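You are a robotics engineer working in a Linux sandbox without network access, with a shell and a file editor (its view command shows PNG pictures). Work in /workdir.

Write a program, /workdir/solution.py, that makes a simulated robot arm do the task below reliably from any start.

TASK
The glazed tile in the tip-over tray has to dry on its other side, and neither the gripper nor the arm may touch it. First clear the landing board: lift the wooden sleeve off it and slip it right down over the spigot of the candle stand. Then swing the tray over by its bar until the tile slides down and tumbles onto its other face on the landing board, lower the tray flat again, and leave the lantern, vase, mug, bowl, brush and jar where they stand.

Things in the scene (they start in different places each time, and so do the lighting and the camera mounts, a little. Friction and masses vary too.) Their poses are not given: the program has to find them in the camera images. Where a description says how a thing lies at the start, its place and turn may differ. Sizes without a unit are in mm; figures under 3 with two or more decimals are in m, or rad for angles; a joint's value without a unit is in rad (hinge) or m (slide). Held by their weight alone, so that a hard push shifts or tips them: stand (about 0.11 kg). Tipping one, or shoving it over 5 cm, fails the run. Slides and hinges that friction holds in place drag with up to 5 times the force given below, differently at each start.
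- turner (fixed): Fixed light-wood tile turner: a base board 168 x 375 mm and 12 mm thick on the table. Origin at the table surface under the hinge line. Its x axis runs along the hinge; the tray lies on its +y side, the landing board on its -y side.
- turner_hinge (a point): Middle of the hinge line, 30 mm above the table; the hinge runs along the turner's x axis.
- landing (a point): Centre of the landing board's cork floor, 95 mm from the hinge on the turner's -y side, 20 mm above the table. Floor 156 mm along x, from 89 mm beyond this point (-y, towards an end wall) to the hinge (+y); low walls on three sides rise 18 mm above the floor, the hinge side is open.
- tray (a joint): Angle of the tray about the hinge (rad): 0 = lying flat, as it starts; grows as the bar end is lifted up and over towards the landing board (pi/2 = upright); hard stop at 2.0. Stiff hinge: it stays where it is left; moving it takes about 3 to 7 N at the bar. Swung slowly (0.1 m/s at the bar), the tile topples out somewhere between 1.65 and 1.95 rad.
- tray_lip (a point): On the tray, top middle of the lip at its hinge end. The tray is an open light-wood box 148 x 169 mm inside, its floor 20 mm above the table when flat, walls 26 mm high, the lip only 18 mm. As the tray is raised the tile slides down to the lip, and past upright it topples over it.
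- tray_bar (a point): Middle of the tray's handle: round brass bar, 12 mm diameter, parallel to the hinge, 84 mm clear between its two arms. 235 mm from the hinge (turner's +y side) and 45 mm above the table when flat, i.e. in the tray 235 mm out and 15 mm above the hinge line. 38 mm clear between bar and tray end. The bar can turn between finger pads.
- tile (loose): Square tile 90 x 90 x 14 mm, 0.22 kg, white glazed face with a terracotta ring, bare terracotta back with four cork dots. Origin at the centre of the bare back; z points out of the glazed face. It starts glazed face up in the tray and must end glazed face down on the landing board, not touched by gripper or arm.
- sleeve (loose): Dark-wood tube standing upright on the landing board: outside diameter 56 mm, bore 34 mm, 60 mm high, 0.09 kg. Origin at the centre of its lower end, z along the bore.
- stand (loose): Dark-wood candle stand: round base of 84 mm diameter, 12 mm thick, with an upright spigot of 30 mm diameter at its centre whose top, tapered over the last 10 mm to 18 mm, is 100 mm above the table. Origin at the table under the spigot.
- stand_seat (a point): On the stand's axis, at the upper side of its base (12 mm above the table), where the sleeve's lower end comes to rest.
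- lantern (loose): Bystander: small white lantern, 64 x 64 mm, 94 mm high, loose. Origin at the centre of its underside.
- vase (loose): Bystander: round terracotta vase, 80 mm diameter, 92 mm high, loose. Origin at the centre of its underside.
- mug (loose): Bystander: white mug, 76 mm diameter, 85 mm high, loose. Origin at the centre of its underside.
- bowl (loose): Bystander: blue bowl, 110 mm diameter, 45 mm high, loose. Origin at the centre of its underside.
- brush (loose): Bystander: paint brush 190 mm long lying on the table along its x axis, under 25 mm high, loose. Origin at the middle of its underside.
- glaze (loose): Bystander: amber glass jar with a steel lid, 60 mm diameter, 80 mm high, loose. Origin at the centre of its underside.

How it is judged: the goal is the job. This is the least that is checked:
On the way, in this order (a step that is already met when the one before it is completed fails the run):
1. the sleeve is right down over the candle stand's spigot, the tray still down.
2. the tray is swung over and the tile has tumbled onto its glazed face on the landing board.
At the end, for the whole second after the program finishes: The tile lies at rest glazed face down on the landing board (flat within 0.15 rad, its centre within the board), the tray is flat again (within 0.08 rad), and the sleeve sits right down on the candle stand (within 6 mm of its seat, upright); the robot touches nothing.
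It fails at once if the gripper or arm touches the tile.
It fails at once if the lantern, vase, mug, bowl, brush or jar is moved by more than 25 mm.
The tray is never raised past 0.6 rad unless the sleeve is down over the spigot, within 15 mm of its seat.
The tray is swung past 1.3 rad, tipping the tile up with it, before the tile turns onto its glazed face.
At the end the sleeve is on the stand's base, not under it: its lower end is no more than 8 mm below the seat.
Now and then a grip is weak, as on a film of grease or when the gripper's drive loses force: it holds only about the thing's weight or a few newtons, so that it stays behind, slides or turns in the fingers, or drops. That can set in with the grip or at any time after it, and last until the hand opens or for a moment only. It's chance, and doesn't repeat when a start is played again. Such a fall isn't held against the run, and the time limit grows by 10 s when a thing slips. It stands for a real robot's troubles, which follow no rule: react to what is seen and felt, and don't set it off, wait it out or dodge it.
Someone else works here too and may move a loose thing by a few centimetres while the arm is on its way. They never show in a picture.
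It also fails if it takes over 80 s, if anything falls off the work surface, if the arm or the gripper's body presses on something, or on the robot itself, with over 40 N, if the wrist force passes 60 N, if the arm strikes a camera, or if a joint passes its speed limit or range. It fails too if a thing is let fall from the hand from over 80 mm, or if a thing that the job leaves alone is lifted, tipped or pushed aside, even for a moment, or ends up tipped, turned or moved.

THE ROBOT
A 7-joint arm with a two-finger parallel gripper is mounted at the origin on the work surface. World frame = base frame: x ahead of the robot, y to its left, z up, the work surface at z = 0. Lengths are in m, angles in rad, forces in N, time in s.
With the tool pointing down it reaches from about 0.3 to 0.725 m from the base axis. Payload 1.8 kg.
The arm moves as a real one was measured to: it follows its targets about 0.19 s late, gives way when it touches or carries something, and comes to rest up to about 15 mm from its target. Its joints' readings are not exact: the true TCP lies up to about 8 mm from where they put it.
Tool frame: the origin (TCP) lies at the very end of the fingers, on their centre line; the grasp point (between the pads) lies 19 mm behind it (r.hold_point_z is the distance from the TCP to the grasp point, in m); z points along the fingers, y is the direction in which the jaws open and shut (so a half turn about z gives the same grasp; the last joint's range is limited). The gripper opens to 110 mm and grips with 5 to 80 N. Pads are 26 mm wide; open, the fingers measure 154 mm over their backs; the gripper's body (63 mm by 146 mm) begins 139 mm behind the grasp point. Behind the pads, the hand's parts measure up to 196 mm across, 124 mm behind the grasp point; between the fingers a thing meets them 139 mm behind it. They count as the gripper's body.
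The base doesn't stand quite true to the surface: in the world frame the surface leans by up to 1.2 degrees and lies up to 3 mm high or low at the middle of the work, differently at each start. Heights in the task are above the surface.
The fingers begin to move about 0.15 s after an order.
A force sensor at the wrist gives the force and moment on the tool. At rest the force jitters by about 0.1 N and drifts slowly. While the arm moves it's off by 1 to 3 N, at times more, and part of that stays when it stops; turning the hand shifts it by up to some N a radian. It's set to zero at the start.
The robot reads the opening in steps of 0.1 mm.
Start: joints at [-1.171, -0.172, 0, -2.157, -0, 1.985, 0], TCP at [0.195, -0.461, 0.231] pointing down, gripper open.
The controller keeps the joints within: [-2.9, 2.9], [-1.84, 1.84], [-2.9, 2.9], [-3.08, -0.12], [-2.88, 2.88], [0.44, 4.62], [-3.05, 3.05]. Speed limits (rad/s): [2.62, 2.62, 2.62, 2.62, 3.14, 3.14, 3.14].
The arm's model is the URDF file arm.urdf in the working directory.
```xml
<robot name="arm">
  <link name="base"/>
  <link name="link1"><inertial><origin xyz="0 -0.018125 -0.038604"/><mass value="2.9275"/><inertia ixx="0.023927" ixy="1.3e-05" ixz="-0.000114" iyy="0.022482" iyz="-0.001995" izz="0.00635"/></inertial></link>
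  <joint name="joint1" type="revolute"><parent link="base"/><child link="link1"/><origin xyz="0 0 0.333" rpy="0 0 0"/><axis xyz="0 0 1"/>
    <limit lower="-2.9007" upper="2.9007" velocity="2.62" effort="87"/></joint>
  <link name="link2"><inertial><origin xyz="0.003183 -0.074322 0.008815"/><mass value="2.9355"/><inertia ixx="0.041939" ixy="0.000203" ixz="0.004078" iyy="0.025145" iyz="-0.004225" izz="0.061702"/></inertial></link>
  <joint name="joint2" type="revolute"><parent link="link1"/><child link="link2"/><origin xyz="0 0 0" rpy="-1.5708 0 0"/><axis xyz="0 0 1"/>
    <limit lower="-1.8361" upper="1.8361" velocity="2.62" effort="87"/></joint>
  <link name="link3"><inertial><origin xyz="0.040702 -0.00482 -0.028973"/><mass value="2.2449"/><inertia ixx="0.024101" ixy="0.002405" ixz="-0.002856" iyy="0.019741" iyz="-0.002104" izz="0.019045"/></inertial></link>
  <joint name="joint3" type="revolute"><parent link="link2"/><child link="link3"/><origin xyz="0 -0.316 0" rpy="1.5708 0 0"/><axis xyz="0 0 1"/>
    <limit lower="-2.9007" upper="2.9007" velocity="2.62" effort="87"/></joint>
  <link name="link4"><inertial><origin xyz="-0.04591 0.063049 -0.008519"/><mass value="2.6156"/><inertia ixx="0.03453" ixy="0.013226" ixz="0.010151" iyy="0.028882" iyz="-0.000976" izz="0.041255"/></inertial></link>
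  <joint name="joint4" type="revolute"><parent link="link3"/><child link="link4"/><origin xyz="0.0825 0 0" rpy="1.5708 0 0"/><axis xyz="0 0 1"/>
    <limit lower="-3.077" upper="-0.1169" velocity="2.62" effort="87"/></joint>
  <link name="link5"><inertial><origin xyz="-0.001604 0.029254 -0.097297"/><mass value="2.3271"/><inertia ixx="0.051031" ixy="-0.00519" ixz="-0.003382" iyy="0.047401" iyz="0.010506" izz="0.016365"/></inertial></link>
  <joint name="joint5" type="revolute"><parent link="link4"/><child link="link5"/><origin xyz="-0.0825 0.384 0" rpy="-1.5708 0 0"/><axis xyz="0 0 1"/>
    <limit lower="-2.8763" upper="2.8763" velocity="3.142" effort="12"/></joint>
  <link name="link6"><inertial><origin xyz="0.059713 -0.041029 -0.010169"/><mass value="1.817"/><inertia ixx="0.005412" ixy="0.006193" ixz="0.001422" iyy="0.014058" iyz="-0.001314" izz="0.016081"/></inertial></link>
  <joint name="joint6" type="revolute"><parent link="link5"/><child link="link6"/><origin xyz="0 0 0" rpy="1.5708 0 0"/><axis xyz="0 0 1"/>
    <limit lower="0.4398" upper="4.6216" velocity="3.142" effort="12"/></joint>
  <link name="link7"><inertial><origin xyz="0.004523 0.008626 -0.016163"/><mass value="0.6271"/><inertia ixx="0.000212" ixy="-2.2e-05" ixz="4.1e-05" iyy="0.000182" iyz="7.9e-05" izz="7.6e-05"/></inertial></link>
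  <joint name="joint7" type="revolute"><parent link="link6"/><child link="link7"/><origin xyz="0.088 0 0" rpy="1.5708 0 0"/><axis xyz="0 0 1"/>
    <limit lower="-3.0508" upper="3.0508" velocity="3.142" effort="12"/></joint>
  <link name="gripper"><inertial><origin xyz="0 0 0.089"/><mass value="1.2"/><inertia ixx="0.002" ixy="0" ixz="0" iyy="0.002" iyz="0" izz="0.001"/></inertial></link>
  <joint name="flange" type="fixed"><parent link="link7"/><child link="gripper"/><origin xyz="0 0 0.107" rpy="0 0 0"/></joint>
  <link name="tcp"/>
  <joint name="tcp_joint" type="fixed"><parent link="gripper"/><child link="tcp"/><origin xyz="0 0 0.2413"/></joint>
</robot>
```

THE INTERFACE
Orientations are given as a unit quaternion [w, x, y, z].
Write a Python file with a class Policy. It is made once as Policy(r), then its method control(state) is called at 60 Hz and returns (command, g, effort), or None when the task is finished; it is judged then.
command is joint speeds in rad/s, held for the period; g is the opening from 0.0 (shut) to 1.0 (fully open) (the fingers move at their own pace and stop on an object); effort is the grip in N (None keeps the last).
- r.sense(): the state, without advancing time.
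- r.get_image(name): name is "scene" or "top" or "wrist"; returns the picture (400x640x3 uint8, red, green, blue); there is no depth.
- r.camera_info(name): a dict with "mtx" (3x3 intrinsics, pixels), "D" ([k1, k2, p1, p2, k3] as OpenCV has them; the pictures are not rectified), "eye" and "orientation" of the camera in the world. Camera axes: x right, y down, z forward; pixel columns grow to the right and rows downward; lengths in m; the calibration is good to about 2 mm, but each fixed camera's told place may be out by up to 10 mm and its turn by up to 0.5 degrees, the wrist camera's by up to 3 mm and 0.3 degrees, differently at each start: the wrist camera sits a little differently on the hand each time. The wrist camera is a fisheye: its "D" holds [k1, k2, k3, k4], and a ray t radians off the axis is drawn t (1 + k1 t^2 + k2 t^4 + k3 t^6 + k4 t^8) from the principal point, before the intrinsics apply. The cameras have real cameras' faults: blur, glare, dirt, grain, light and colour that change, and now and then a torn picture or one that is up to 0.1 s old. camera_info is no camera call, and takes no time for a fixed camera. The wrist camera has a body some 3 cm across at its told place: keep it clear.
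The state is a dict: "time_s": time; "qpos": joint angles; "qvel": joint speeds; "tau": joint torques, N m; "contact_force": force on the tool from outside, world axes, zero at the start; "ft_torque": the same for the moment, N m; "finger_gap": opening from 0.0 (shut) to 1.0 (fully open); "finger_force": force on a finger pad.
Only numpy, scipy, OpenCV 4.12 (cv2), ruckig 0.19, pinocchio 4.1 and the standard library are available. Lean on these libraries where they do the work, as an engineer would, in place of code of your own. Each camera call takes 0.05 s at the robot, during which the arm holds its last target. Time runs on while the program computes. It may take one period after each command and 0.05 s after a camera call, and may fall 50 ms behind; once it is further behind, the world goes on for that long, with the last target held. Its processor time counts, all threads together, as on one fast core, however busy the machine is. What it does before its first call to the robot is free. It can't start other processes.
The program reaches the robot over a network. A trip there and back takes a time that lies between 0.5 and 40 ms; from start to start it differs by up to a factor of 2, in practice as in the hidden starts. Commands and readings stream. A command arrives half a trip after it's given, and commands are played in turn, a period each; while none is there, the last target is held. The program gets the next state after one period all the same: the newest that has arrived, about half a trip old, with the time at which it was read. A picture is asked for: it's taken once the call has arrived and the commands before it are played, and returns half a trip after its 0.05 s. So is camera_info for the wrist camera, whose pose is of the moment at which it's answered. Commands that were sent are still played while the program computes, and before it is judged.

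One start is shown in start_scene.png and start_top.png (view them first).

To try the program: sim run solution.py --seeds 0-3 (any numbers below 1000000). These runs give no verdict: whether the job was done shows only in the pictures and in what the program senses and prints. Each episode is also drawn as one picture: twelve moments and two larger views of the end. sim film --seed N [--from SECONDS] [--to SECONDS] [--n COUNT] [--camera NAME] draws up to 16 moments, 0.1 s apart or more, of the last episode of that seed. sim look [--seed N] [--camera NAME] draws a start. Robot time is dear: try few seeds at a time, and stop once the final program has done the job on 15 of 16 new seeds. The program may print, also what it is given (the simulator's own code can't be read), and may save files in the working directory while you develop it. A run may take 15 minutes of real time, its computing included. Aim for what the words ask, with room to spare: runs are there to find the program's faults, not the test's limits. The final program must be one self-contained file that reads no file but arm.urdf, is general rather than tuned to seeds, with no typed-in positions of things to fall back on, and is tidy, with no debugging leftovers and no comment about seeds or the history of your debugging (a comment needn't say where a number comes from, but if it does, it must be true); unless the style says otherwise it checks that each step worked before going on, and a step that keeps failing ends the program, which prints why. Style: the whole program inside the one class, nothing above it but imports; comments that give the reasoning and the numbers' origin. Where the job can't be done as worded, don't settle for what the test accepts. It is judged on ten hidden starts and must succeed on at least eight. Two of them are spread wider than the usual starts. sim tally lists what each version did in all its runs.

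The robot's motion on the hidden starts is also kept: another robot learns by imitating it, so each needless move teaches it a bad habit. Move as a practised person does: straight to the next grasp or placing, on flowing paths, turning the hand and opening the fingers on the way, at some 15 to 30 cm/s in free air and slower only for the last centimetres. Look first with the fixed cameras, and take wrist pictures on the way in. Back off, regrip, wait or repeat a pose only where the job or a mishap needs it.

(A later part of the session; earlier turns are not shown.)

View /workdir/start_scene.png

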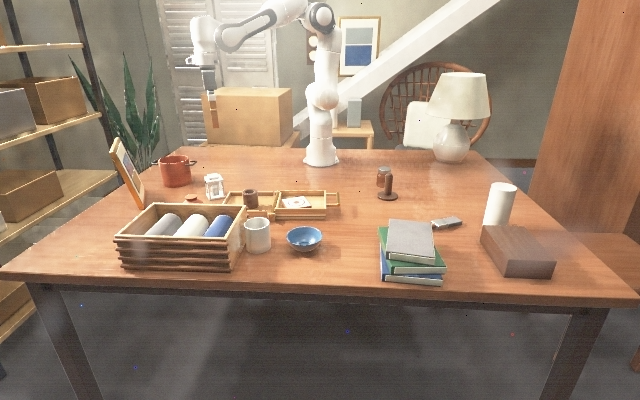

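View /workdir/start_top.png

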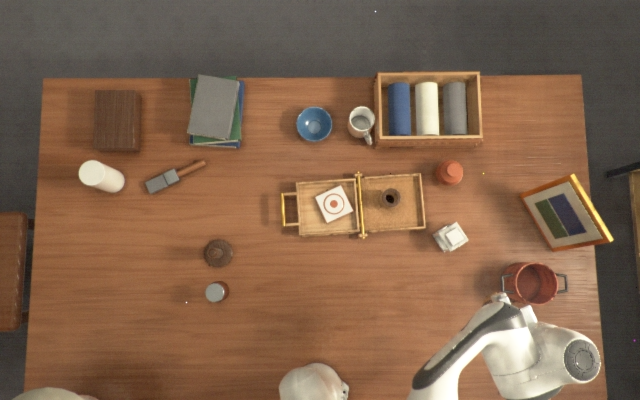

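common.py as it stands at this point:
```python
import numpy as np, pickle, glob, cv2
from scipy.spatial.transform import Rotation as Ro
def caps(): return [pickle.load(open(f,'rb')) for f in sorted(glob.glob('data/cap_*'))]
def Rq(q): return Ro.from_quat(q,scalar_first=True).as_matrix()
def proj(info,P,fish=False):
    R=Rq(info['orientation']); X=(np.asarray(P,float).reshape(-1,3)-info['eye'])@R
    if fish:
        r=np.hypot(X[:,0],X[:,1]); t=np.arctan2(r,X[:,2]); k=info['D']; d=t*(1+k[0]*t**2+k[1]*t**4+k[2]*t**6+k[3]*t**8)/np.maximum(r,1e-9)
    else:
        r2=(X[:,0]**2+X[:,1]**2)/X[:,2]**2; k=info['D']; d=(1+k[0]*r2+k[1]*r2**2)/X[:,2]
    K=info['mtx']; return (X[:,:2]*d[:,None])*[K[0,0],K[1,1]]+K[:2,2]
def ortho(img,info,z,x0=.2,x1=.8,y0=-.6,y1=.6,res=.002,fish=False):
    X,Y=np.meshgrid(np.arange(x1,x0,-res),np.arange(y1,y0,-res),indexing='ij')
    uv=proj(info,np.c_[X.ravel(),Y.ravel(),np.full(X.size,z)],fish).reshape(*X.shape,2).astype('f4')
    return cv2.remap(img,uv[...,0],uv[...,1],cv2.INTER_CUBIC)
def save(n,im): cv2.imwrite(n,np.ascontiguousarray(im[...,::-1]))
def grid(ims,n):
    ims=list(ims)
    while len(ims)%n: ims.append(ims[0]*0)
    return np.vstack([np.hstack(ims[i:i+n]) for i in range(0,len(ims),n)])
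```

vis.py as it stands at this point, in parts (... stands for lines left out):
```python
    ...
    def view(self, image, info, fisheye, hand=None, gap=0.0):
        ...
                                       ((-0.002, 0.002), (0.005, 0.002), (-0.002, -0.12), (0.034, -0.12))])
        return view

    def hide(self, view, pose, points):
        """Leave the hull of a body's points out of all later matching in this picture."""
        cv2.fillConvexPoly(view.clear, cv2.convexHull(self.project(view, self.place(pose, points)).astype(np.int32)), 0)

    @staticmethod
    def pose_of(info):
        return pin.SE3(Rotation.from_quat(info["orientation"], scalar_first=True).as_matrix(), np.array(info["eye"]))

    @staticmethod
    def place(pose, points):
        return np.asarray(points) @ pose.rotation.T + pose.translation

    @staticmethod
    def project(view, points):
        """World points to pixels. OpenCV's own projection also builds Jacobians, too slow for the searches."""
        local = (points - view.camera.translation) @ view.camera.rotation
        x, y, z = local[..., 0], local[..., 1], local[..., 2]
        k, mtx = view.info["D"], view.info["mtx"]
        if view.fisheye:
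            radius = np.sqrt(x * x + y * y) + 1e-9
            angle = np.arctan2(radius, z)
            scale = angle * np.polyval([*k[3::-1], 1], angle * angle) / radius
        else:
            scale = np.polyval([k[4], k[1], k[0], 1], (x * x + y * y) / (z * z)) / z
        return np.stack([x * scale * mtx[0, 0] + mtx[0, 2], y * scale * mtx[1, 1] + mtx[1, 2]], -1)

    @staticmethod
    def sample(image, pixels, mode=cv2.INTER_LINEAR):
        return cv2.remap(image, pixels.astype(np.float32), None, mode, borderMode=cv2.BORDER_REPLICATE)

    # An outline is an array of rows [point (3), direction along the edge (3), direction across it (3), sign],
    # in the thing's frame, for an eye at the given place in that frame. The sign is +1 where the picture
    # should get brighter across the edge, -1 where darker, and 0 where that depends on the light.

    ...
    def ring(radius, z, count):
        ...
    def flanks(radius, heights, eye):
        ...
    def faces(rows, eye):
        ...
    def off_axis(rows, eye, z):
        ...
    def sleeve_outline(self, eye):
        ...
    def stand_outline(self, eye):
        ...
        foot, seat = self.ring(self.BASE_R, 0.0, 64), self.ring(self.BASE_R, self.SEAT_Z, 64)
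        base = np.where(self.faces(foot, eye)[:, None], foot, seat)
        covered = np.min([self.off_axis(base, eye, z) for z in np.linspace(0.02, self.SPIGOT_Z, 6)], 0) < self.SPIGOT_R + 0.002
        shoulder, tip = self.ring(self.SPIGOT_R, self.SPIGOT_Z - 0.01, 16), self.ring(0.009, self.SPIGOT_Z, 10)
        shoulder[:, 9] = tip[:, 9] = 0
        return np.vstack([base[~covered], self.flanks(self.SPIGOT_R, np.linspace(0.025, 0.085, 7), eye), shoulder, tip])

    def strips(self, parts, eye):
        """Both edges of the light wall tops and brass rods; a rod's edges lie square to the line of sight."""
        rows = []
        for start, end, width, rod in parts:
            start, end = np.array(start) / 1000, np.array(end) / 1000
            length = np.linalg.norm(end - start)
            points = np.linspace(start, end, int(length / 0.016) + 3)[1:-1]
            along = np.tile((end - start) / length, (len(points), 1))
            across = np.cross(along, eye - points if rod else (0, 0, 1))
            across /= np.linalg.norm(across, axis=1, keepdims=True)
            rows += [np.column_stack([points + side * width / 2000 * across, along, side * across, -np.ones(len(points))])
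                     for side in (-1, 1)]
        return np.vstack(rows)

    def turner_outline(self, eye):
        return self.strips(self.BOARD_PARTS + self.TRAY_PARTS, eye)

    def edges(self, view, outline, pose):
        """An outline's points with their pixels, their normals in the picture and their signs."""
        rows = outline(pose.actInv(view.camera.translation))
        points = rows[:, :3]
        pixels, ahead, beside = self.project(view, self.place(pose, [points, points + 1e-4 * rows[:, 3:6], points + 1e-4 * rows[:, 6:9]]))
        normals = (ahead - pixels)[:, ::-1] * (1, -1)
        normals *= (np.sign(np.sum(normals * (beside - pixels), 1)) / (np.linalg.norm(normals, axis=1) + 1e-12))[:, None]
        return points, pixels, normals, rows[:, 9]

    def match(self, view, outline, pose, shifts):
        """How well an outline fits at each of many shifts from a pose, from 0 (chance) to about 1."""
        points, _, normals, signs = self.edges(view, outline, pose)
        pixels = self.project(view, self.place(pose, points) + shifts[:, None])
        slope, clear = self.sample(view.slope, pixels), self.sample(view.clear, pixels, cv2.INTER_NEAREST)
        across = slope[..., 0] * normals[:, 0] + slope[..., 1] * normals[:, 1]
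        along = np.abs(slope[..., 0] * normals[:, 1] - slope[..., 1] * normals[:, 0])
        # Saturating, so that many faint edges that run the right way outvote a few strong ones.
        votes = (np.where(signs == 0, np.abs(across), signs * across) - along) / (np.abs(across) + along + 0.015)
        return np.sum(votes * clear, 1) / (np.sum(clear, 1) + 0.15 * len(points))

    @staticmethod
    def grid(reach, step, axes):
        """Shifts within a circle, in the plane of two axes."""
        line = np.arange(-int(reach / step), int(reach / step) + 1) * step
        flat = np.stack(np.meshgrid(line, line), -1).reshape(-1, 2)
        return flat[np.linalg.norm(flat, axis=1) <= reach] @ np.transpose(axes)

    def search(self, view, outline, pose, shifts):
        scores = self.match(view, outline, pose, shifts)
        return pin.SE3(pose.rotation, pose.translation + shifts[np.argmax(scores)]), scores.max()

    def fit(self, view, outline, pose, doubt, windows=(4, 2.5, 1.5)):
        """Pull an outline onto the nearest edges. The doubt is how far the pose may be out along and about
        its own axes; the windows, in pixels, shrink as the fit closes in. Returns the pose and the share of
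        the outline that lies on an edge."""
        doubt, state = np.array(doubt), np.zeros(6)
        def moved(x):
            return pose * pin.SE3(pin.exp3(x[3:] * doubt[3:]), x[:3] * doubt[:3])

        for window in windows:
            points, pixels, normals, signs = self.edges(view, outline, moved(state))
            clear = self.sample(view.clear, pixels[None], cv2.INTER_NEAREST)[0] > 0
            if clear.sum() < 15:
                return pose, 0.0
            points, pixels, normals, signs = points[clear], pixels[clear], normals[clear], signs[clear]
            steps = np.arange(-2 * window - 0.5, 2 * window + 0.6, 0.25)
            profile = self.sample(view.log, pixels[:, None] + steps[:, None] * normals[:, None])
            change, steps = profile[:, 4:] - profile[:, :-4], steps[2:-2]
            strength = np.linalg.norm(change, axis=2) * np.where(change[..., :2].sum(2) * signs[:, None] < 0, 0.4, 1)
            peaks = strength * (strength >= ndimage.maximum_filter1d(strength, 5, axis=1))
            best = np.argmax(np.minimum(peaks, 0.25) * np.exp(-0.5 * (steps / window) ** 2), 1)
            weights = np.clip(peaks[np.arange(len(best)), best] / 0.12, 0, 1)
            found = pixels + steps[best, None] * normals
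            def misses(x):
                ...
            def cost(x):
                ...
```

```bash
cd /workdir; python - <<'E'
s=open('vis.py').read()
a=s.index("            found = pixels"); 
s=s[:a]+'''            # In log brightness a blurred edge peaks about 0.3 pixel too far on its dark side.
            found = pixels + (steps[best] + 0.3 * np.sign(change[index, best, :2].sum(1)))[:, None] * normals
            # Over a pixel or two the misses are linear in the pose. Reweighting (Cauchy) drops the edges
            # that belong to other things.
            trials = np.array([self.place(moved(x), points) for x in state + np.vstack([np.zeros(6), 0.1 * np.eye(6)])])
            misses = np.sum((self.project(view, trials) - found) * normals, 2)
            jacobian, start, miss, scale = (misses[1:] - misses[0]).T / 0.1, state, misses[0], 0.35 * window
            for _ in range(5):
                pull = jacobian.T * weights ** 2 / (scale ** 2 + miss ** 2)
                state = np.linalg.solve(pull @ jacobian + np.eye(6), pull @ (jacobian @ start - misses[0]))
                miss = misses[0] + jacobian @ (state - start)
        return moved(state), np.mean((np.abs(miss) < 0.9) & (weights > 0.35))
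'''
s=s.replace("            weights = np.clip(peaks[np.arange(len(best)), best] / 0.12, 0, 1)","            index = np.arange(len(best))\n            weights = np.clip(peaks[index, best] / 0.12, 0, 1)")
s=s.replace('''    def search(self, view, outline, pose, shifts):
        scores = self.match(view, outline, pose, shifts)
        return pin.SE3(pose.rotation, pose.translation + shifts[np.argmax(scores)]), scores.max()
''','''    def search(self, view, outline, pose, reach, axes, allowed=None):
        """The best match within reach of a pose: on a grid of 2.5 pixels, then finer about the best few."""
        step = 2.5 * np.linalg.norm(pose.translation - view.camera.translation) / view.info["mtx"][0, 0]
        shifts = self.grid(reach, step, axes)
        if allowed is not None:
            shifts = shifts[allowed(pose.translation + shifts)]
        if not len(shifts):
            return pose, 0.0
        best = np.argsort(self.match(view, outline, pose, shifts, stride=2))[-6:]
        shifts = (shifts[best, None] + self.grid(0.75 * step, step / 3, axes)).reshape(-1, 3)
        scores = self.match(view, outline, pose, shifts)
        return pin.SE3(pose.rotation, pose.translation + shifts[np.argmax(scores)]), scores.max()
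''')
s=s.replace("def match(self, view, outline, pose, shifts):","def match(self, view, outline, pose, shifts, stride=1):").replace("points, _, normals, signs = self.edges(view, outline, pose)\n        pixels = self.project(view, self.place(pose, points) + shifts[:, None])","points, _, normals, signs = (column[::stride] for column in self.edges(view, outline, pose))\n        pixels = self.project(view, self.place(pose, points) + shifts[:, None])")
s=s.replace("        return self.strips(self.BOARD_PARTS + self.TRAY_PARTS, eye)\n","        return self.strips(self.BOARD_PARTS + self.TRAY_PARTS, eye)\n\n    def tray_outline(self, eye):\n        return self.strips(self.TRAY_PARTS, eye)\n")
# faster strips
a=s.index("    def strips");b=s.index("    def turner_outline")
s=s[:a]+'''    @staticmethod
    def centre_lines(parts):
        """Points every 16 mm along straight parts, as rows [point (3), direction (3), half width, is a rod]."""
        rows = []
        for start, end, width, rod in parts:
            start, end = np.array(start) / 1000, np.array(end) / 1000
            length = np.linalg.norm(end - start)
            rows += [(*point, *(end - start) / length, width / 2000, rod)
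                     for point in np.linspace(start, end, int(length / 0.016) + 3)[1:-1]]
        return np.array(rows)

    @staticmethod
    def strips(lines, eye):
        """Both edges of the light wall tops and brass rods; a rod's edges lie square to the line of sight."""
        points, along = lines[:, :3], lines[:, 3:6]
        across = np.cross(along, np.where(lines[:, 7:] > 0, eye - points, (0, 0, 1)))
        across /= np.linalg.norm(across, axis=1, keepdims=True)
        return np.vstack([np.column_stack([points + side * lines[:, 6:7] * across, along, side * across, -np.ones(len(lines))])
                          for side in (-1, 1)])

'''+s[b:]
s=s.replace("self.BOARD_PARTS + self.TRAY_PARTS, eye","self.turner_lines, eye").replace("self.strips(self.TRAY_PARTS","self.strips(self.tray_lines")
open('vis.py','w').write(s)
E
cat > top.py <<'E'
from collections import deque
from types import SimpleNamespace

import cv2
import numpy as np
import pinocchio as pin
from ruckig import InputParameter, OutputParameter, Result, Ruckig, Synchronization
from scipy import ndimage
from scipy.spatial.transform import Rotation


class Policy:
    """Seats the sleeve on the candle stand, then tips the tile over with the tray.

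    The fixed cameras find things to a centimetre or two. On the way in, the wrist camera fits each thing's
    outline; as it sees the held sleeve and the stand in one picture, the arm's own errors drop out of the
    insertion. The job is a generator that yields once per control period; a servo turns the hand's
    reference path into joint speeds.
    """

    class GiveUp(Exception):
        """A step kept failing; the message says why."""

    DT = 1 / 60

    # Sizes from the task description, in m.
    SLEEVE_R, BORE_R, SLEEVE_H = 0.028, 0.017, 0.060
    BASE_R, SEAT_Z, SPIGOT_R, SPIGOT_Z = 0.042, 0.012, 0.015, 0.100
    FLOOR_Z, TILE_H, JAW_SPAN = 0.020, 0.014, 0.110
    HINGE, BAR, LANDING = np.array([0, 0, 0.030]), np.array([0, 0.235, 0.045]), np.array([0, -0.095, 0.020])

    # The turner's wall tops and rods in its own frame, as (from, to, width, is a rod), in mm: from the
    # description, with the widths of walls, arms and hinge rod read off pictures.
    BOARD_PARTS = [((-81, -20, 38), (-81, -187, 38), 6, False), ((81, -20, 38), (81, -187, 38), 6, False),
                   ((-81, -187, 38), (81, -187, 38), 6, False), ((-85, 0, 30), (85, 0, 30), 8, True)]
    TRAY_PARTS = [((-77, 13, 46), (-77, 188, 46), 6, False), ((77, 13, 46), (77, 188, 46), 6, False),
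                  ((-77, 188, 46), (77, 188, 46), 6, False), ((-42, 235, 45), (42, 235, 45), 12, True),
                  ((-46, 191, 49), (-46, 229, 49), 8, False), ((46, 191, 49), (46, 229, 49), 8, False)]

    # The arm behaves as springs and dampers at the joints and at the flange, with dry friction and some
    # five periods of delay. These figures are a model that reproduces its logged motion to about 2 mrad.
    JOINT_K, FLANGE_K = np.diag([40.0, 30, 50, 25, 35, 25, 10]), np.diag([400.0] * 3 + [15] * 3)
    JOINT_D, FLANGE_D = 1.1 * np.diag([4.0, 6, 5, 5, 3, 2, 1]), 1.1 * np.diag([37.0] * 3 + [2] * 3)
    FRICTION, ROTOR_INERTIA, DELAY = np.array([1.0, 1.05, 0.43, 0.72, 0.84, 0.72, 0.34]), 0.1, 5 / 60
    HAND_K = 550.0          # N/m at the hand, roughly, from those springs

    FREE_SPEED = 0.25       # m/s
    CLEAR_Z = 0.130         # 30 mm over the spigot, the tallest thing in the work area
    SLEEVE_GRIP_Z = 0.024   # fingertips over the sleeve's lower end: 6 mm above the landing board's walls
    BAR_DEPTH = 0.024       # bar behind the fingertips: turning, it can roll 12 mm (radius x angle) along the pads
    DOWN = np.diag([1.0, -1, -1])

    def __init__(self, r):
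        self.r = r
        self.model = pin.buildModelFromUrdf("arm.urdf")
        self.data = self.model.createData()
        self.tcp, self.flange = self.model.getFrameId("tcp"), self.model.getFrameId("gripper")
        self.log_table = np.log(np.arange(256) + 12).astype(np.float32)
        self.turner_lines = self.centre_lines(self.BOARD_PARTS + self.TRAY_PARTS)
        self.tray_lines = self.centre_lines(self.TRAY_PARTS)

        # The path generator works on x, y, z, yaw, pitch and roll of the hand.
        self.otg, self.path, self.path_out = Ruckig(6, self.DT), InputParameter(6), OutputParameter(6)
        self.path.max_acceleration = [0.6, 0.6, 0.6, 3, 2, 2]
        self.path.max_jerk = [3, 3, 3, 15, 10, 10]

        self.force, self.force_zero = np.zeros(3), np.zeros(3)
        self.read(r.sense())
        self.mount = self.hand.inverse() * self.pose_of(r.camera_info("wrist"))
        self.q_target = self.state["qpos"].copy()
        self.opening, self.effort = self.JAW_SPAN, 30.0
        self.hold_here(np.zeros(7))
        self.last_picture = -1.0
        self.steps = self.job()

    def control(self, state):
        self.read(state)
        try:
            next(self.steps)
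        except StopIteration:
            return None
        except self.GiveUp as reason:
            print(f"Stopped at {self.now:.1f} s: {reason}")
            return None
        return self.servo(), self.opening / self.JAW_SPAN, self.effort

E
cat > task.py <<'E'
    # ------------------------------------------------------------------ the job

    def job(self):
        self.survey()
        yield from self.seat_sleeve()
        yield from self.tip_tile()

    def seat_sleeve(self):
        for _ in range(6):
            if (yield from self.pick_sleeve()) and (yield from self.carry_sleeve()) and (yield from self.lower_sleeve()):
                return
            yield from self.find_sleeve()
        raise self.GiveUp("the sleeve could not be seated on the stand in six tries")

    def find_sleeve(self):
        yield from self.wait(0.5)

    def sleeve_grip(self):
        """The hand's pose for taking the upright sleeve from above."""
        return self.hand_at(self.place(self.sleeve, (0, 0, self.SLEEVE_GRIP_Z - self.SLEEVE_H / 2)), self.sleeve_yaw)

    def pick_sleeve(self):
        self.opening = 0.084
        yield from self.approach(self.sleeve_grip, self.see_sleeve, 0.085, "the sleeve")
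        self.held = self.hand.inverse() * pin.SE3(self.sleeve_grip().rotation @ self.DOWN, self.sleeve.translation)
        self.held.translation[1] = 0
        return (yield from self.grip(30.0, 0.044, 0.060))

    def sleeve_on_stand(self, height):
        """The hand's pose that puts the held sleeve's lower end on the stand's axis at a height."""
        upright = self.hand_at(self.place(self.stand, (0, 0, height + self.SLEEVE_H / 2)), self.stand_yaw)
        return pin.SE3(upright.rotation @ self.DOWN, upright.translation) * self.held.inverse()

    def carry_sleeve(self):
        start, deadline = self.hand.copy(), self.now + 10
        sightings = deque(maxlen=2)
        while self.now < deadline:
            if self.gap < 0.040:
                return False
            goal = self.sleeve_on_stand(self.CLEAR_Z)
            away = self.distance(goal)
            # Straight up at first; the arm rises faster than it gathers speed sideways, so the corner can be cut.
            if self.ref[2] < goal.translation[2] - 0.045 and away > 0.02:
                self.aim(pin.SE3(start.rotation, np.r_[self.ref[:2], goal.translation[2]]))
            else:
                self.aim(self.sleeve_on_stand(self.CLEAR_Z if away > 0.02 else self.SPIGOT_Z + 0.018))
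            if self.ref[2] > goal.translation[2] - 0.02 and self.picture_due(0.15 if away < 0.01 else 0.35 if away < 0.2 else 0.7):
                view = self.wrist_view()
                seen = self.see_held(view)
                if away < 0.2 and self.see_stand(view) and seen and away < 0.012:
                    sightings.append(self.sleeve_on_stand(0).translation[:2])
            if (len(sightings) == 2 and np.linalg.norm(sightings[0] - sightings[1]) < 0.002
                    and self.distance(goal, self.hand) < 0.003):
                return True
            yield
        raise self.GiveUp("the sleeve could not be lined up with the spigot")

    def lower_sleeve(self):
        self.force_zero, deadline = self.force.copy(), self.now + 5
        while self.now < deadline:
            height = self.stand.actInv((self.hand * self.held).translation)[2] - self.SLEEVE_H / 2
            entered = height < self.SPIGOT_Z - 0.012
            self.aim(self.sleeve_on_stand(self.SEAT_Z - 0.004), 0.12 if entered else 0.05)
            if self.load[2] > 4 or height < self.SEAT_Z - 0.001 or (self.arrived and self.speed < 0.005):
                break
            yield
        self.aim(self.hand)
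        self.opening = 0.070
        yield from self.wait(0.3)
        goal = self.hand_at(self.place(self.stand, (0, 0, self.CLEAR_Z + 0.01)), self.stand_yaw)
        self.aim(goal)
        while self.ref[2] < goal.translation[2] - 0.03:
            yield
        return True

    def tray_pose(self, angle):
        """The frame that the tray carries with it: the turner's when the tray is flat."""
        turn = pin.exp3(np.array([angle, 0, 0]))
        return self.turner * pin.SE3(turn, self.HINGE - turn @ self.HINGE)

    def bar_grip(self, angle=None):
        """The hand's pose at the bar: pointing down at every tray angle, the jaws across the bar."""
        bar = self.place(self.tray_pose(self.tray_angle if angle is None else angle), self.BAR)
        yaw = self.yaw_of(self.turner)
        return self.hand_at(bar - self.BAR_DEPTH * self.turner.rotation[:, 2], (yaw + np.pi / 2) % np.pi - np.pi / 2)

    def tip_tile(self):
        self.tray_angle = 0.0
        yield from self.approach(self.bar_grip, self.see_turner, 0.11, "the tray's bar", opening=0.040)
        yield from self.grip(50.0, 0.005, 0.016)
        yield from self.swing(2.02)
        self.wrist_view()
        yield from self.swing(-0.05)
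        self.opening = 0.04
        yield from self.wait(0.35)
        self.aim(pin.SE3(self.hand.rotation, self.hand.translation + (0, 0, 0.08)))
        yield from self.wait(1.0)
        self.wrist_view()

    def swing(self, goal):
        radius = np.linalg.norm(self.BAR - self.HINGE)
        otg, arc, out = Ruckig(1, self.DT), InputParameter(1), OutputParameter(1)
        arc.current_position, arc.target_position = [self.tray_angle], [goal]
        arc.max_acceleration, arc.max_jerk = [0.4 / radius], [2 / radius]
        offset = self.hand.translation - self.bar_grip().translation
        free_trim = self.trim.copy()
        raising = goal > self.tray_angle
        while True:
            bar = self.turner.actInv(self.hand.translation - offset) + (0, 0, self.BAR_DEPTH) - self.HINGE
            self.tray_angle = np.arctan2(bar[2], bar[1]) - np.arctan2(self.BAR[2] - self.HINGE[2], self.BAR[1])
            tangent = self.turner.rotation @ np.cross((1, 0, 0), bar) / np.linalg.norm(bar[1:])
            self.yielding = np.eye(3) - np.outer(tangent, tangent)
            ahead = arc.current_position[0]
            arc.max_velocity = [((0.16 if ahead < 1.4 else 0.1) if raising else (0.22 if ahead > 0.25 else 0.07)) / radius]
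            done = otg.update(arc, out) == Result.Finished
            out.pass_to_input(arc)
            pose = self.bar_grip(out.new_position[0])
            self.follow(pin.SE3(pose.rotation, pose.translation + offset))
            if self.now - self.last_picture > 1.5:
                self.wrist_view()
            if done and self.speed < 0.01 or np.linalg.norm(self.load) > 45:
                break
            yield
        self.hold_here(free_trim)
        yield from self.wait(0.2)

    # ------------------------------------------------------------------ moves shared by the steps

    def wait(self, seconds):
        end = self.now + seconds
        while self.now < end:
            yield

    def approach(self, goal_of, look, hover, name, opening=None):
        """Fly to a grip and sink onto it in one curve, correcting the goal with pictures on the way in."""
        sightings, deadline = 0, self.now + 10
        while self.now < deadline:
            goal = goal_of()
            away, above = self.distance(goal), self.hand.translation[2] - goal.translation[2]
            if opening and self.hand.translation[2] > self.stand.translation[2] + self.SPIGOT_Z + 0.01:
                self.opening = opening
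            sinking = away < 0.015 and sightings >= 2
            if sinking:
                self.aim(goal, 0.15)
            else:
                self.aim(pin.SE3(goal.rotation, goal.translation + (0, 0, hover)), together=self.ref[2] > goal.translation[2] + hover + 0.02)
            if away < 0.15 and (above > 0.045 or not sinking) and self.picture_due(0.3):
                sightings += look(self.wrist_view())
            if sinking and np.linalg.norm(self.hand.translation - goal.translation) < 0.004:
                return
            yield
        raise self.GiveUp(f"{name} could not be reached")

    def grip(self, effort, narrowest, widest):
        """Close the fingers; true if they hold firmly on something of the expected width."""
        self.opening, self.effort, deadline = 0.0, effort, self.now + 0.8
        while self.now < deadline and self.state["finger_force"] < 0.7 * effort:
            yield
        self.force_zero = self.force.copy()
        return narrowest < self.gap < widest and self.state["finger_force"] >= 0.7 * effort

    # ------------------------------------------------------------------ finding things

    def survey(self):
        """First look, with the fixed cameras: turner, sleeve, stand, and room for the fingers at the stand."""
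        for _ in range(3):
            top, scene = self.fixed_view("top", 3), self.fixed_view("scene", 1)
            self.turner, turner_fit = self.spot_turner(top)
            floor = self.turner.rotation[:, :2]
            centre = self.turner * pin.SE3(np.eye(3), self.LANDING + (0, 0, self.SLEEVE_H / 2))
            self.sleeve, sleeve_match = self.search(top, self.sleeve_outline, centre, 0.085, floor)
            self.stand, stand_match = self.spot_stand(top, scene)
            self.note("survey", turner_fit, sleeve_match, stand_match)
            if turner_fit > 0.3 and sleeve_match > 0.05 and stand_match > 0.2:
                break
        else:
            raise self.GiveUp("the turner, the sleeve and the stand were not all found in the first pictures")
        self.top_yaw, self.turner_fits, self.twists = self.yaw_of(self.turner), deque(maxlen=3), 0
        self.top = top
        self.stand_yaw = self.sleeve_yaw = self.roomy_yaw(self.stand.translation, 0.5 * np.arctan2(*self.stand.translation[1::-1]))

    def fixed_view(self, name, count):
        """The median of a few pictures has less grain, and no tear."""
        image = np.median([self.r.get_image(name) for _ in range(count)], axis=0).astype(np.uint8)
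        return self.view(image, self.r.camera_info(name), False)

    def wrist_view(self):
        """A wrist picture, with the hand's pose interpolated to the moment at which it was taken."""
        before = self.r.sense()
        image = self.r.get_image("wrist")
        after = self.r.sense()
        share = np.clip(1 - 0.05 / max(after["time_s"] - before["time_s"], 0.05), 0, 1)
        self.last_picture = after["time_s"]
        return self.view(image, self.lens, True, self.hand_pose(before["qpos"] + share * (after["qpos"] - before["qpos"])), self.gap)

    def picture_due(self, interval):
        return self.now - self.last_picture > interval

    def plan_points(self, z, step):
        """The arm's working area as a grid at one height: x along the rows, y along the columns."""
        x, y = np.meshgrid(np.arange(0.1, 0.9, step), np.arange(-0.65, 0.65, step), indexing="ij")
        return np.stack([x, y, np.full_like(x, z)], -1)

    def spot_turner(self, top):
        """The wall tops are thin light lines: correlate a drawing of them with the plan view at every turn."""
        step, half = 0.005, 52
        points = self.plan_points(0.042, step)
        green = self.sample(top.log, self.project(top, points))[..., 1]
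        ridges = np.clip(green - cv2.GaussianBlur(green, (0, 0), 1.6), -0.06, 0.06)
        found = []
        for yaw in np.radians(np.arange(-180, 180, 3)):
            turn, drawing = pin.exp3(np.array([0, 0, yaw])), np.zeros((2 * half + 1, 2 * half + 1), np.uint8)
            for part in self.BOARD_PARTS + self.TRAY_PARTS:
                ends = np.round(16 * (half + (np.array(part[:2]) @ turn.T)[:, 1::-1] / 1000 / step)).astype(np.int32)
                cv2.polylines(drawing, [ends], False, 255, 1, cv2.LINE_AA, 4)
            _, score, _, (column, row) = cv2.minMaxLoc(cv2.matchTemplate(ridges, drawing / np.float32(drawing.sum()), cv2.TM_CCORR))
            found.append((score, pin.SE3(turn, points[row + half, column + half] * (1, 1, 0))))
        pose = max(found, key=lambda item: item[0])[1]
        return self.fit(top, self.turner_outline, pose, (0.005, 0.005, 1e-4, 1e-4, 1e-4, 0.03), (1.5, 1.5, 1))

    def spot_stand(self, top, scene):
        """A dark disc from above. Round shadows look much the same, so the side view must show a spigot there too."""
        points = self.plan_points(0.0, 0.003).reshape(-1, 3)
        reach, local = np.linalg.norm(points, axis=1), self.place(self.turner.inverse(), points)
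        points = points[(reach > 0.28) & (reach < 0.78) & ((np.abs(local[:, 0]) > 0.11) | (np.abs(local[:, 1]) > 0.215))]
        origin = pin.SE3(np.eye(3), top.camera.translation * (1, 1, 0))
        discs = np.concatenate([self.match(top, lambda eye: self.ring(self.BASE_R, 0.008, 24), origin, part - origin.translation)
                                for part in np.array_split(points, 8)])
        found = []
        for _ in range(8):
            point = points[np.argmax(discs)]
            discs[np.linalg.norm(points - point, axis=1) < 0.03] = -1
            pose, disc = self.search(top, self.stand_outline, pin.SE3(np.eye(3), point), 0.008, np.eye(3)[:, :2])
            sideways = np.cross((0, 0, 1), point - scene.camera.translation)
            sideways /= np.linalg.norm(sideways)
            # The two cameras' errors can put the spigot up to about 25 mm from where it is expected.
            spigot = (pose.translation + self.grid(0.025, 0.004, np.column_stack([sideways, (0, 0, 0.5)]))[:, None]
                      + np.linspace((0, 0, 0.05), (0, 0, 0.09), 5))
            red = {side: self.sample(scene.log, self.project(scene, spigot + side * sideways))[..., 0] for side in (-0.022, -0.006, 0.006, 0.022)}
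            darker = np.minimum(red[-0.022], red[0.022]) - np.maximum(red[-0.006], red[0.006])
            found.append((pose, disc + np.clip(darker, -0.25, 0.25).mean(1).max()))
        self.note("stands", sorted(round(float(f[1]), 2) for f in found)[::-1])
        return max(found, key=lambda item: item[1])

    def roomy_yaw(self, centre, preferred):
        """The hand's turn that keeps the fingers furthest from bystanders. In the first top picture these
        differ from the table in colour, which shadows hardly do."""
        angles = np.radians(np.arange(0, 360, 5))
        rays = np.column_stack([-np.sin(angles), np.cos(angles), np.zeros(len(angles))])
        radii = np.arange(0.054, 0.12, 0.004)
        colour = self.sample(self.top.log, self.project(self.top, np.r_[centre[:2], 0.055] + radii[:, None, None] * rays))
        tint = np.diff(cv2.blur(colour, (2, 2)), axis=2)
        odd = np.clip((np.linalg.norm(tint - np.median(tint, (0, 1)), axis=2) - 0.08) / 0.1, 0, 1)
        crowding = ndimage.gaussian_filter1d(np.average(odd, 0, np.exp(-radii / 0.02)), 4, mode="wrap")
        turns = (angles - preferred + np.pi / 2) % np.pi - np.pi / 2
        return preferred + turns[np.argmin(crowding + np.roll(crowding, len(angles) // 2) + 0.15 * turns ** 2)]

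    def see_turner(self, view):
        """Refine the turner's pose, and with it the table's height and lean, from a wrist picture."""
        pose, match = self.search(view, self.turner_outline, self.turner, 0.02 if self.turner_fits else 0.04, self.turner.rotation[:, :2])
        pose, share = self.fit(view, self.turner_outline, pose, (0.01, 0.01, 0.01, 0.01, 0.01, 0.03), (4, 3, 2, 1.5))
        self.note("turner", match, share, pose, view=view, outline=self.turner_outline)
        if share < 0.55:
            return False
        view.turner = pose
        if not self.turner_fits:
            # The joint readings can misstate the hand's turn by a couple of degrees; the top camera knows better.
            twist = pin.SE3(pin.exp3(np.array([0, 0, self.yaw_of(pose) - self.top_yaw])), np.zeros(3))
            self.mount = twist * self.mount
            view.turner = pose = view.hand * twist * view.hand.inverse() * pose
            view.camera = view.hand * self.mount
        # The median of the last three rides over a stale or torn picture.
        self.turner_fits.append(np.r_[pose.translation, Rotation.from_matrix(pose.rotation).as_rotvec()])
        middle = np.median(self.turner_fits, 0)
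        self.turner = pin.SE3(pin.exp3(middle[3:]), middle[:3])
        return True

    def see_sleeve(self, view):
        """Find the sleeve relative to the turner in the same picture, so that the picture's age drops out."""
        local = self.turner.actInv(self.sleeve.translation)
        local[2] = self.FLOOR_Z + self.SLEEVE_H / 2
        if not self.see_turner(view):
            return False
        self.sleeve = self.turner * pin.SE3(np.eye(3), local)
        pose, match = self.search(view, self.sleeve_outline, view.turner * pin.SE3(np.eye(3), local), 0.06, view.turner.rotation[:, :2])
        pose, share = self.fit(view, self.sleeve_outline, pose, (0.005, 0.005, 0.001, 1e-3, 1e-3, 1e-3))
        self.note("sleeve", match, share, view.turner.inverse() * pose, view=view, outline=self.sleeve_outline, pose=pose)
        if share < 0.55:
            return False
        self.sleeve = self.turner * view.turner.inverse() * pose
        return True

    def see_held(self, view):
        """Measure how the sleeve sits in the fingers: it can slide along the pads and turn between them."""
        pose, match = self.search(view, self.sleeve_outline, view.hand * self.held, 0.02, view.hand.rotation[:, [0, 2]])
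        pose, share = self.fit(view, self.sleeve_outline, pose, (0.005, 0.003, 0.005, 0.003, 0.05, 1e-4))
        self.note("held", match, share, view.hand.inverse() * pose * pin.SE3(self.DOWN, np.zeros(3)), view=view, outline=self.sleeve_outline, pose=pose)
        if share > 0.55:
            self.held = view.hand.inverse() * pose
        self.hide(view, view.hand * self.held, np.vstack([self.ring(self.SLEEVE_R + 0.003, z, 16)[:, :3] for z in (-0.03, 0.03)]))
        return share > 0.55

    def see_stand(self, view):
        guess = pin.SE3(self.turner.rotation, self.stand.translation)
        pose, match = self.search(view, self.stand_outline, guess, 0.07, guess.rotation[:, :2])
        pose, share = self.fit(view, self.stand_outline, pose, (0.005, 0.005, 0.004, 1e-3, 1e-3, 1e-4))
        self.note("stand", match, share, pose, view=view, outline=self.stand_outline)
        if share < 0.45 or match < 0.15:
            return False
        self.stand = pose
        return True

    def note(self, *a, **k):
        pass

E
cat > motion.py <<'E'

    # ------------------------------------------------------------------ motion

    def read(self, state):
        self.state, self.now = state, state["time_s"]
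        self.hand, self.gap = self.hand_pose(state["qpos"]), state["finger_gap"] * self.JAW_SPAN
        self.speed = np.linalg.norm(self.jacobian(state["qpos"], self.tcp)[:3] @ state["qvel"])
        self.force += 0.3 * (state["contact_force"] - self.force)
        self.load = self.force - self.force_zero

    def hand_pose(self, q):
        pin.framesForwardKinematics(self.model, self.data, q)
        return self.data.oMf[self.tcp].copy()

    def jacobian(self, q, frame):
        return pin.computeFrameJacobian(self.model, self.data, q, frame, pin.LOCAL_WORLD_ALIGNED)

    def hand_at(self, point, yaw, pitch=0.0):
        """A hand pose pointing down at the (slightly leaning) table, or pitched about the jaws' axis."""
        lean = self.turner.rotation @ pin.exp3(np.array([0, 0, -self.yaw_of(self.turner)]))
        return pin.SE3(lean @ pin.rpy.rpyToMatrix(0, pitch, yaw) @ self.DOWN, np.array(point))

    @staticmethod
    def yaw_of(pose):
        return np.arctan2(pose.rotation[1, 0], pose.rotation[0, 0])

    def coordinates(self, pose):
        return np.r_[pose.translation, pin.rpy.matrixToRpy(pose.rotation @ self.DOWN)[::-1]]

    def distance(self, goal, start=None):
        """Level distance to a goal, from the reference path's present point unless another start is given."""
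        return np.linalg.norm(goal.translation[:2] - (self.ref[:2] if start is None else start.translation[:2]))

    def aim(self, goal, speed=FREE_SPEED, together=False):
        """Bend the path towards a new goal without stopping. Height has its own pace unless asked to keep
        together with the rest, which is what rounds the corners between lifting, carrying and lowering."""
        target = self.coordinates(goal)
        way = np.abs(target[:2] - self.ref[:2]) + 1e-6
        self.path.target_position = target
        self.path.max_velocity = [*speed * np.maximum(way / np.linalg.norm(way), 0.4), speed, 1.2, 0.8, 0.8]
        sync = [Synchronization.Time] * 6
        sync[2] = Synchronization.Time if together else Synchronization.No
        self.path.per_dof_synchronization = sync

    def follow(self, pose):
        """Bypass the path generator for a path that is already smooth."""
        self.ref = self.coordinates(pose)
        self.path.current_position = self.path.target_position = self.ref
        self.path.current_velocity = self.path.current_acceleration = [0.0] * 6
        self.path.max_velocity = [self.FREE_SPEED] * 6

    def hold_here(self, trim):
        """Restart the path from where the hand is, which also takes the strain out of a contact."""
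        self.follow(self.hand)
        self.q_ref, self.q_model = self.state["qpos"].copy(), self.state["qpos"].copy()
        self.v_ref, self.v_model, self.friction_push = np.zeros((3, 7))
        self.drive, self.trim, self.yielding = self.q_ref.copy(), trim.copy(), np.zeros((3, 3))
        self.history = deque([(self.now - self.DT, self.q_model)], maxlen=30)
        self.arrived = True

    def servo(self):
        """Joint speeds that keep the soft, sticky arm on the path to about a millimetre.

        The arm's model supplies the lead that damping, inertia and friction call for. Feedback acts only on
        the difference between the arm and that model, so the arm's known lag does not wind it up.
        """
        self.arrived = self.otg.update(self.path, self.path_out) == Result.Finished
        self.path_out.pass_to_input(self.path)
        self.ref = np.array(self.path_out.new_position)

        # One Newton step of inverse kinematics; the spare freedom keeps the elbow up (joint 3 near zero).
        pose, jacobian = self.hand_pose(self.q_ref), self.jacobian(self.q_ref, self.tcp)
        inverse = jacobian.T @ np.linalg.inv(jacobian @ jacobian.T + 1e-4 * np.eye(6))
        turn = pin.log3(pin.rpy.rpyToMatrix(self.ref[:2:-1]) @ self.DOWN @ pose.rotation.T)
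        posture = -0.01 * self.q_ref * (0, 0, 1, 0, 0, 0, 0)
        step = inverse @ (np.r_[self.ref[:3] - pose.translation, turn] - jacobian @ posture) + posture
        step /= max(1, np.abs(step).max() / (1.5 * self.DT))
        q_ref = np.clip(self.q_ref + step, self.model.lowerPositionLimit + 0.12, self.model.upperPositionLimit - 0.12)
        v_ref = (q_ref - self.q_ref) / self.DT
        a_ref = np.clip((v_ref - self.v_ref) / self.DT, -4, 4)
        self.q_ref, self.v_ref = q_ref, v_ref

        flange = self.jacobian(q_ref, self.flange)
        stiffness = self.JOINT_K + flange.T @ self.FLANGE_K @ flange
        damping = self.JOINT_D + flange.T @ self.FLANGE_D @ flange
        mass = pin.crba(self.model, self.data, q_ref) + self.ROTOR_INERTIA * np.eye(7)
        # The last target stays in force through a picture or a long computation, so the model runs on too.
        missed = int(np.clip(round((self.now - self.history[-1][0]) / self.DT) - 1, 0, 20))
        drives = [self.drive] * missed + [q_ref + np.linalg.solve(stiffness, damping @ v_ref + 0.7 * mass @ a_ref)]
        for count, self.drive in enumerate(drives):
            self.v_model = np.linalg.solve(mass + self.DT * damping, mass @ self.v_model + self.DT * stiffness @ (self.drive - self.q_model))
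            self.q_model = self.q_model + self.DT * self.v_model
            self.history.append((self.now - (missed - count) * self.DT, self.q_model))
        times, models = zip(*self.history)
        expected = np.array([np.interp(self.now - self.DELAY, times, joint) for joint in np.transpose(models)])

        # In the directions in which the hand is to yield, the force takes the place of the position error.
        miss = jacobian @ (expected - self.state["qpos"])
        miss[:3] += self.yielding @ (self.load / self.HAND_K - miss[:3])
        error = inverse @ miss
        self.trim = np.clip(self.trim + 1.5 * self.DT * error, -0.3, 0.3)
        self.friction_push += 0.4 * (0.85 * self.FRICTION * np.tanh((self.v_model + 6 * error) / 0.015) - self.friction_push)
        target = self.drive + self.trim + 0.5 * error + np.linalg.solve(stiffness, self.friction_push)

        command = (target - self.q_target) / self.DT
        command /= max(1, np.abs(command).max() / 1.6)
        self.q_target += command * self.DT
        return command
E
sed -i 's|        self.mount = self.hand.inverse() \* self.pose_of(r.camera_info("wrist"))|        self.lens = r.camera_info("wrist")\n        self.mount = self.hand.inverse() * self.pose_of(self.lens)|' top.py
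cat top.py task.py vis.py motion.py > solution.py
cat > p8.py <<'E'
from common import *
import time, solution
class R:
    def __init__(s,c): s.c=c;s.k=0
    def sense(s): return s.c['state']
    def camera_info(s,n): return s.c[n+'_info']
    def get_image(s,n): s.k+=1; return s.c[n][s.k%2]
ims=[]
for c in caps():
    P=solution.Policy(R(c)); P.note=lambda *a,**k: print(*[np.round(x,2) if not isinstance(x,str) else x for x in a],end=' '); t=time.time(); P.survey(); print('%.2f'%(time.time()-t), np.degrees(P.top_yaw).round(1))
    im=ortho(c['top'][0],c['top_info'],.04)
    px=lambda p:(int((.6-p[1])/.002),int((.8-p[0])/.002))
    cv2.circle(im,px(P.stand.translation),21,(0,255,0));cv2.circle(im,px(P.sleeve.translation),14,(0,255,0))
    d=np.array([-np.sin(P.stand_yaw),np.cos(P.stand_yaw),0])*.06; cv2.line(im,px(P.stand.translation+d),px(P.stand.translation-d),(0,255,255),2)
    for p in P.place(P.turner,P.turner_lines[:,:3]): cv2.circle(im,px(p),1,(0,0,255))
    ims.append(im)
save('a.png',grid(ims,3))
E
OMP_NUM_THREADS=1 python p8.py
```

View /workdir/a.png

```text
stands [0.54 0.23 0.19 0.19 0.15 0.14 0.12 0.09] survey 0.83 0.47 0.54 1.19 18.1
stands [0.52 0.37 0.28 0.23 0.23 0.2  0.15 0.02] survey 0.89 0.34 0.52 1.04 -19.8
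stands [0.6  0.24 0.2  0.12 0.11 0.1  0.08 0.01] survey 0.9 0.34 0.6 1.16 -16.5
stands [0.51 0.34 0.28 0.22 0.21 0.19 0.18 0.16] survey 0.86 0.31 0.51 1.03 -5.0
stands [0.57 0.32 0.27 0.27 0.22 0.19 0.15 0.13] survey 0.89 0.31 0.57 0.94 3.4
stands [0.62 0.21 0.19 0.16 0.16 0.12 0.08 0.07] survey 0.82 0.43 0.62 1.04 17.1
stands [0.57 0.23 0.21 0.19 0.17 0.16 0.15 0.12] survey 0.94 0.3 0.57 1.01 19.9
stands [ 0.72  0.2   0.17  0.16  0.13  0.12 -0.01 -0.04] survey 0.93 0.38 0.72 1.02 -10.8
stands [0.71 0.25 0.25 0.19 0.13 0.12 0.08 0.07] survey 0.93 0.45 0.71 1.27 -12.1
stands [0.69 0.23 0.21 0.18 0.13 0.11 0.06 0.02] survey 0.83 0.47 0.69 0.98 10.8
stands [0.62 0.23 0.22 0.18 0.16 0.13 0.1  0.07] survey 0.93 0.56 0.62 1.04 -18.5
stands [0.54 0.16 0.16 0.14 0.12 0.12 0.12 0.09] survey 0.87 0.21 0.54 1.09 -18.6
stands [0.51 0.33 0.16 0.16 0.16 0.13 0.11 0.07] survey 0.93 0.47 0.51 1.05 9.5
stands [0.55 0.18 0.16 0.12 0.11 0.08 0.06 0.05] survey 0.82 0.42 0.55 1.09 -13.1
stands [ 0.51  0.2   0.16  0.14  0.14  0.12  0.02 -0.03] survey 0.9 0.42 0.51 1.07 14.8
stands [0.57 0.25 0.24 0.17 0.15 0.1  0.1  0.08] survey 0.95 0.39 0.57 1.15 -18.3
stands [0.63 0.16 0.15 0.12 0.11 0.11 0.09 0.07] survey 0.89 0.45 0.63 1.06 -6.2
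stands [0.51 0.23 0.23 0.19 0.18 0.17 0.13 0.06] survey 0.85 0.36 0.51 1.03 13.5
```

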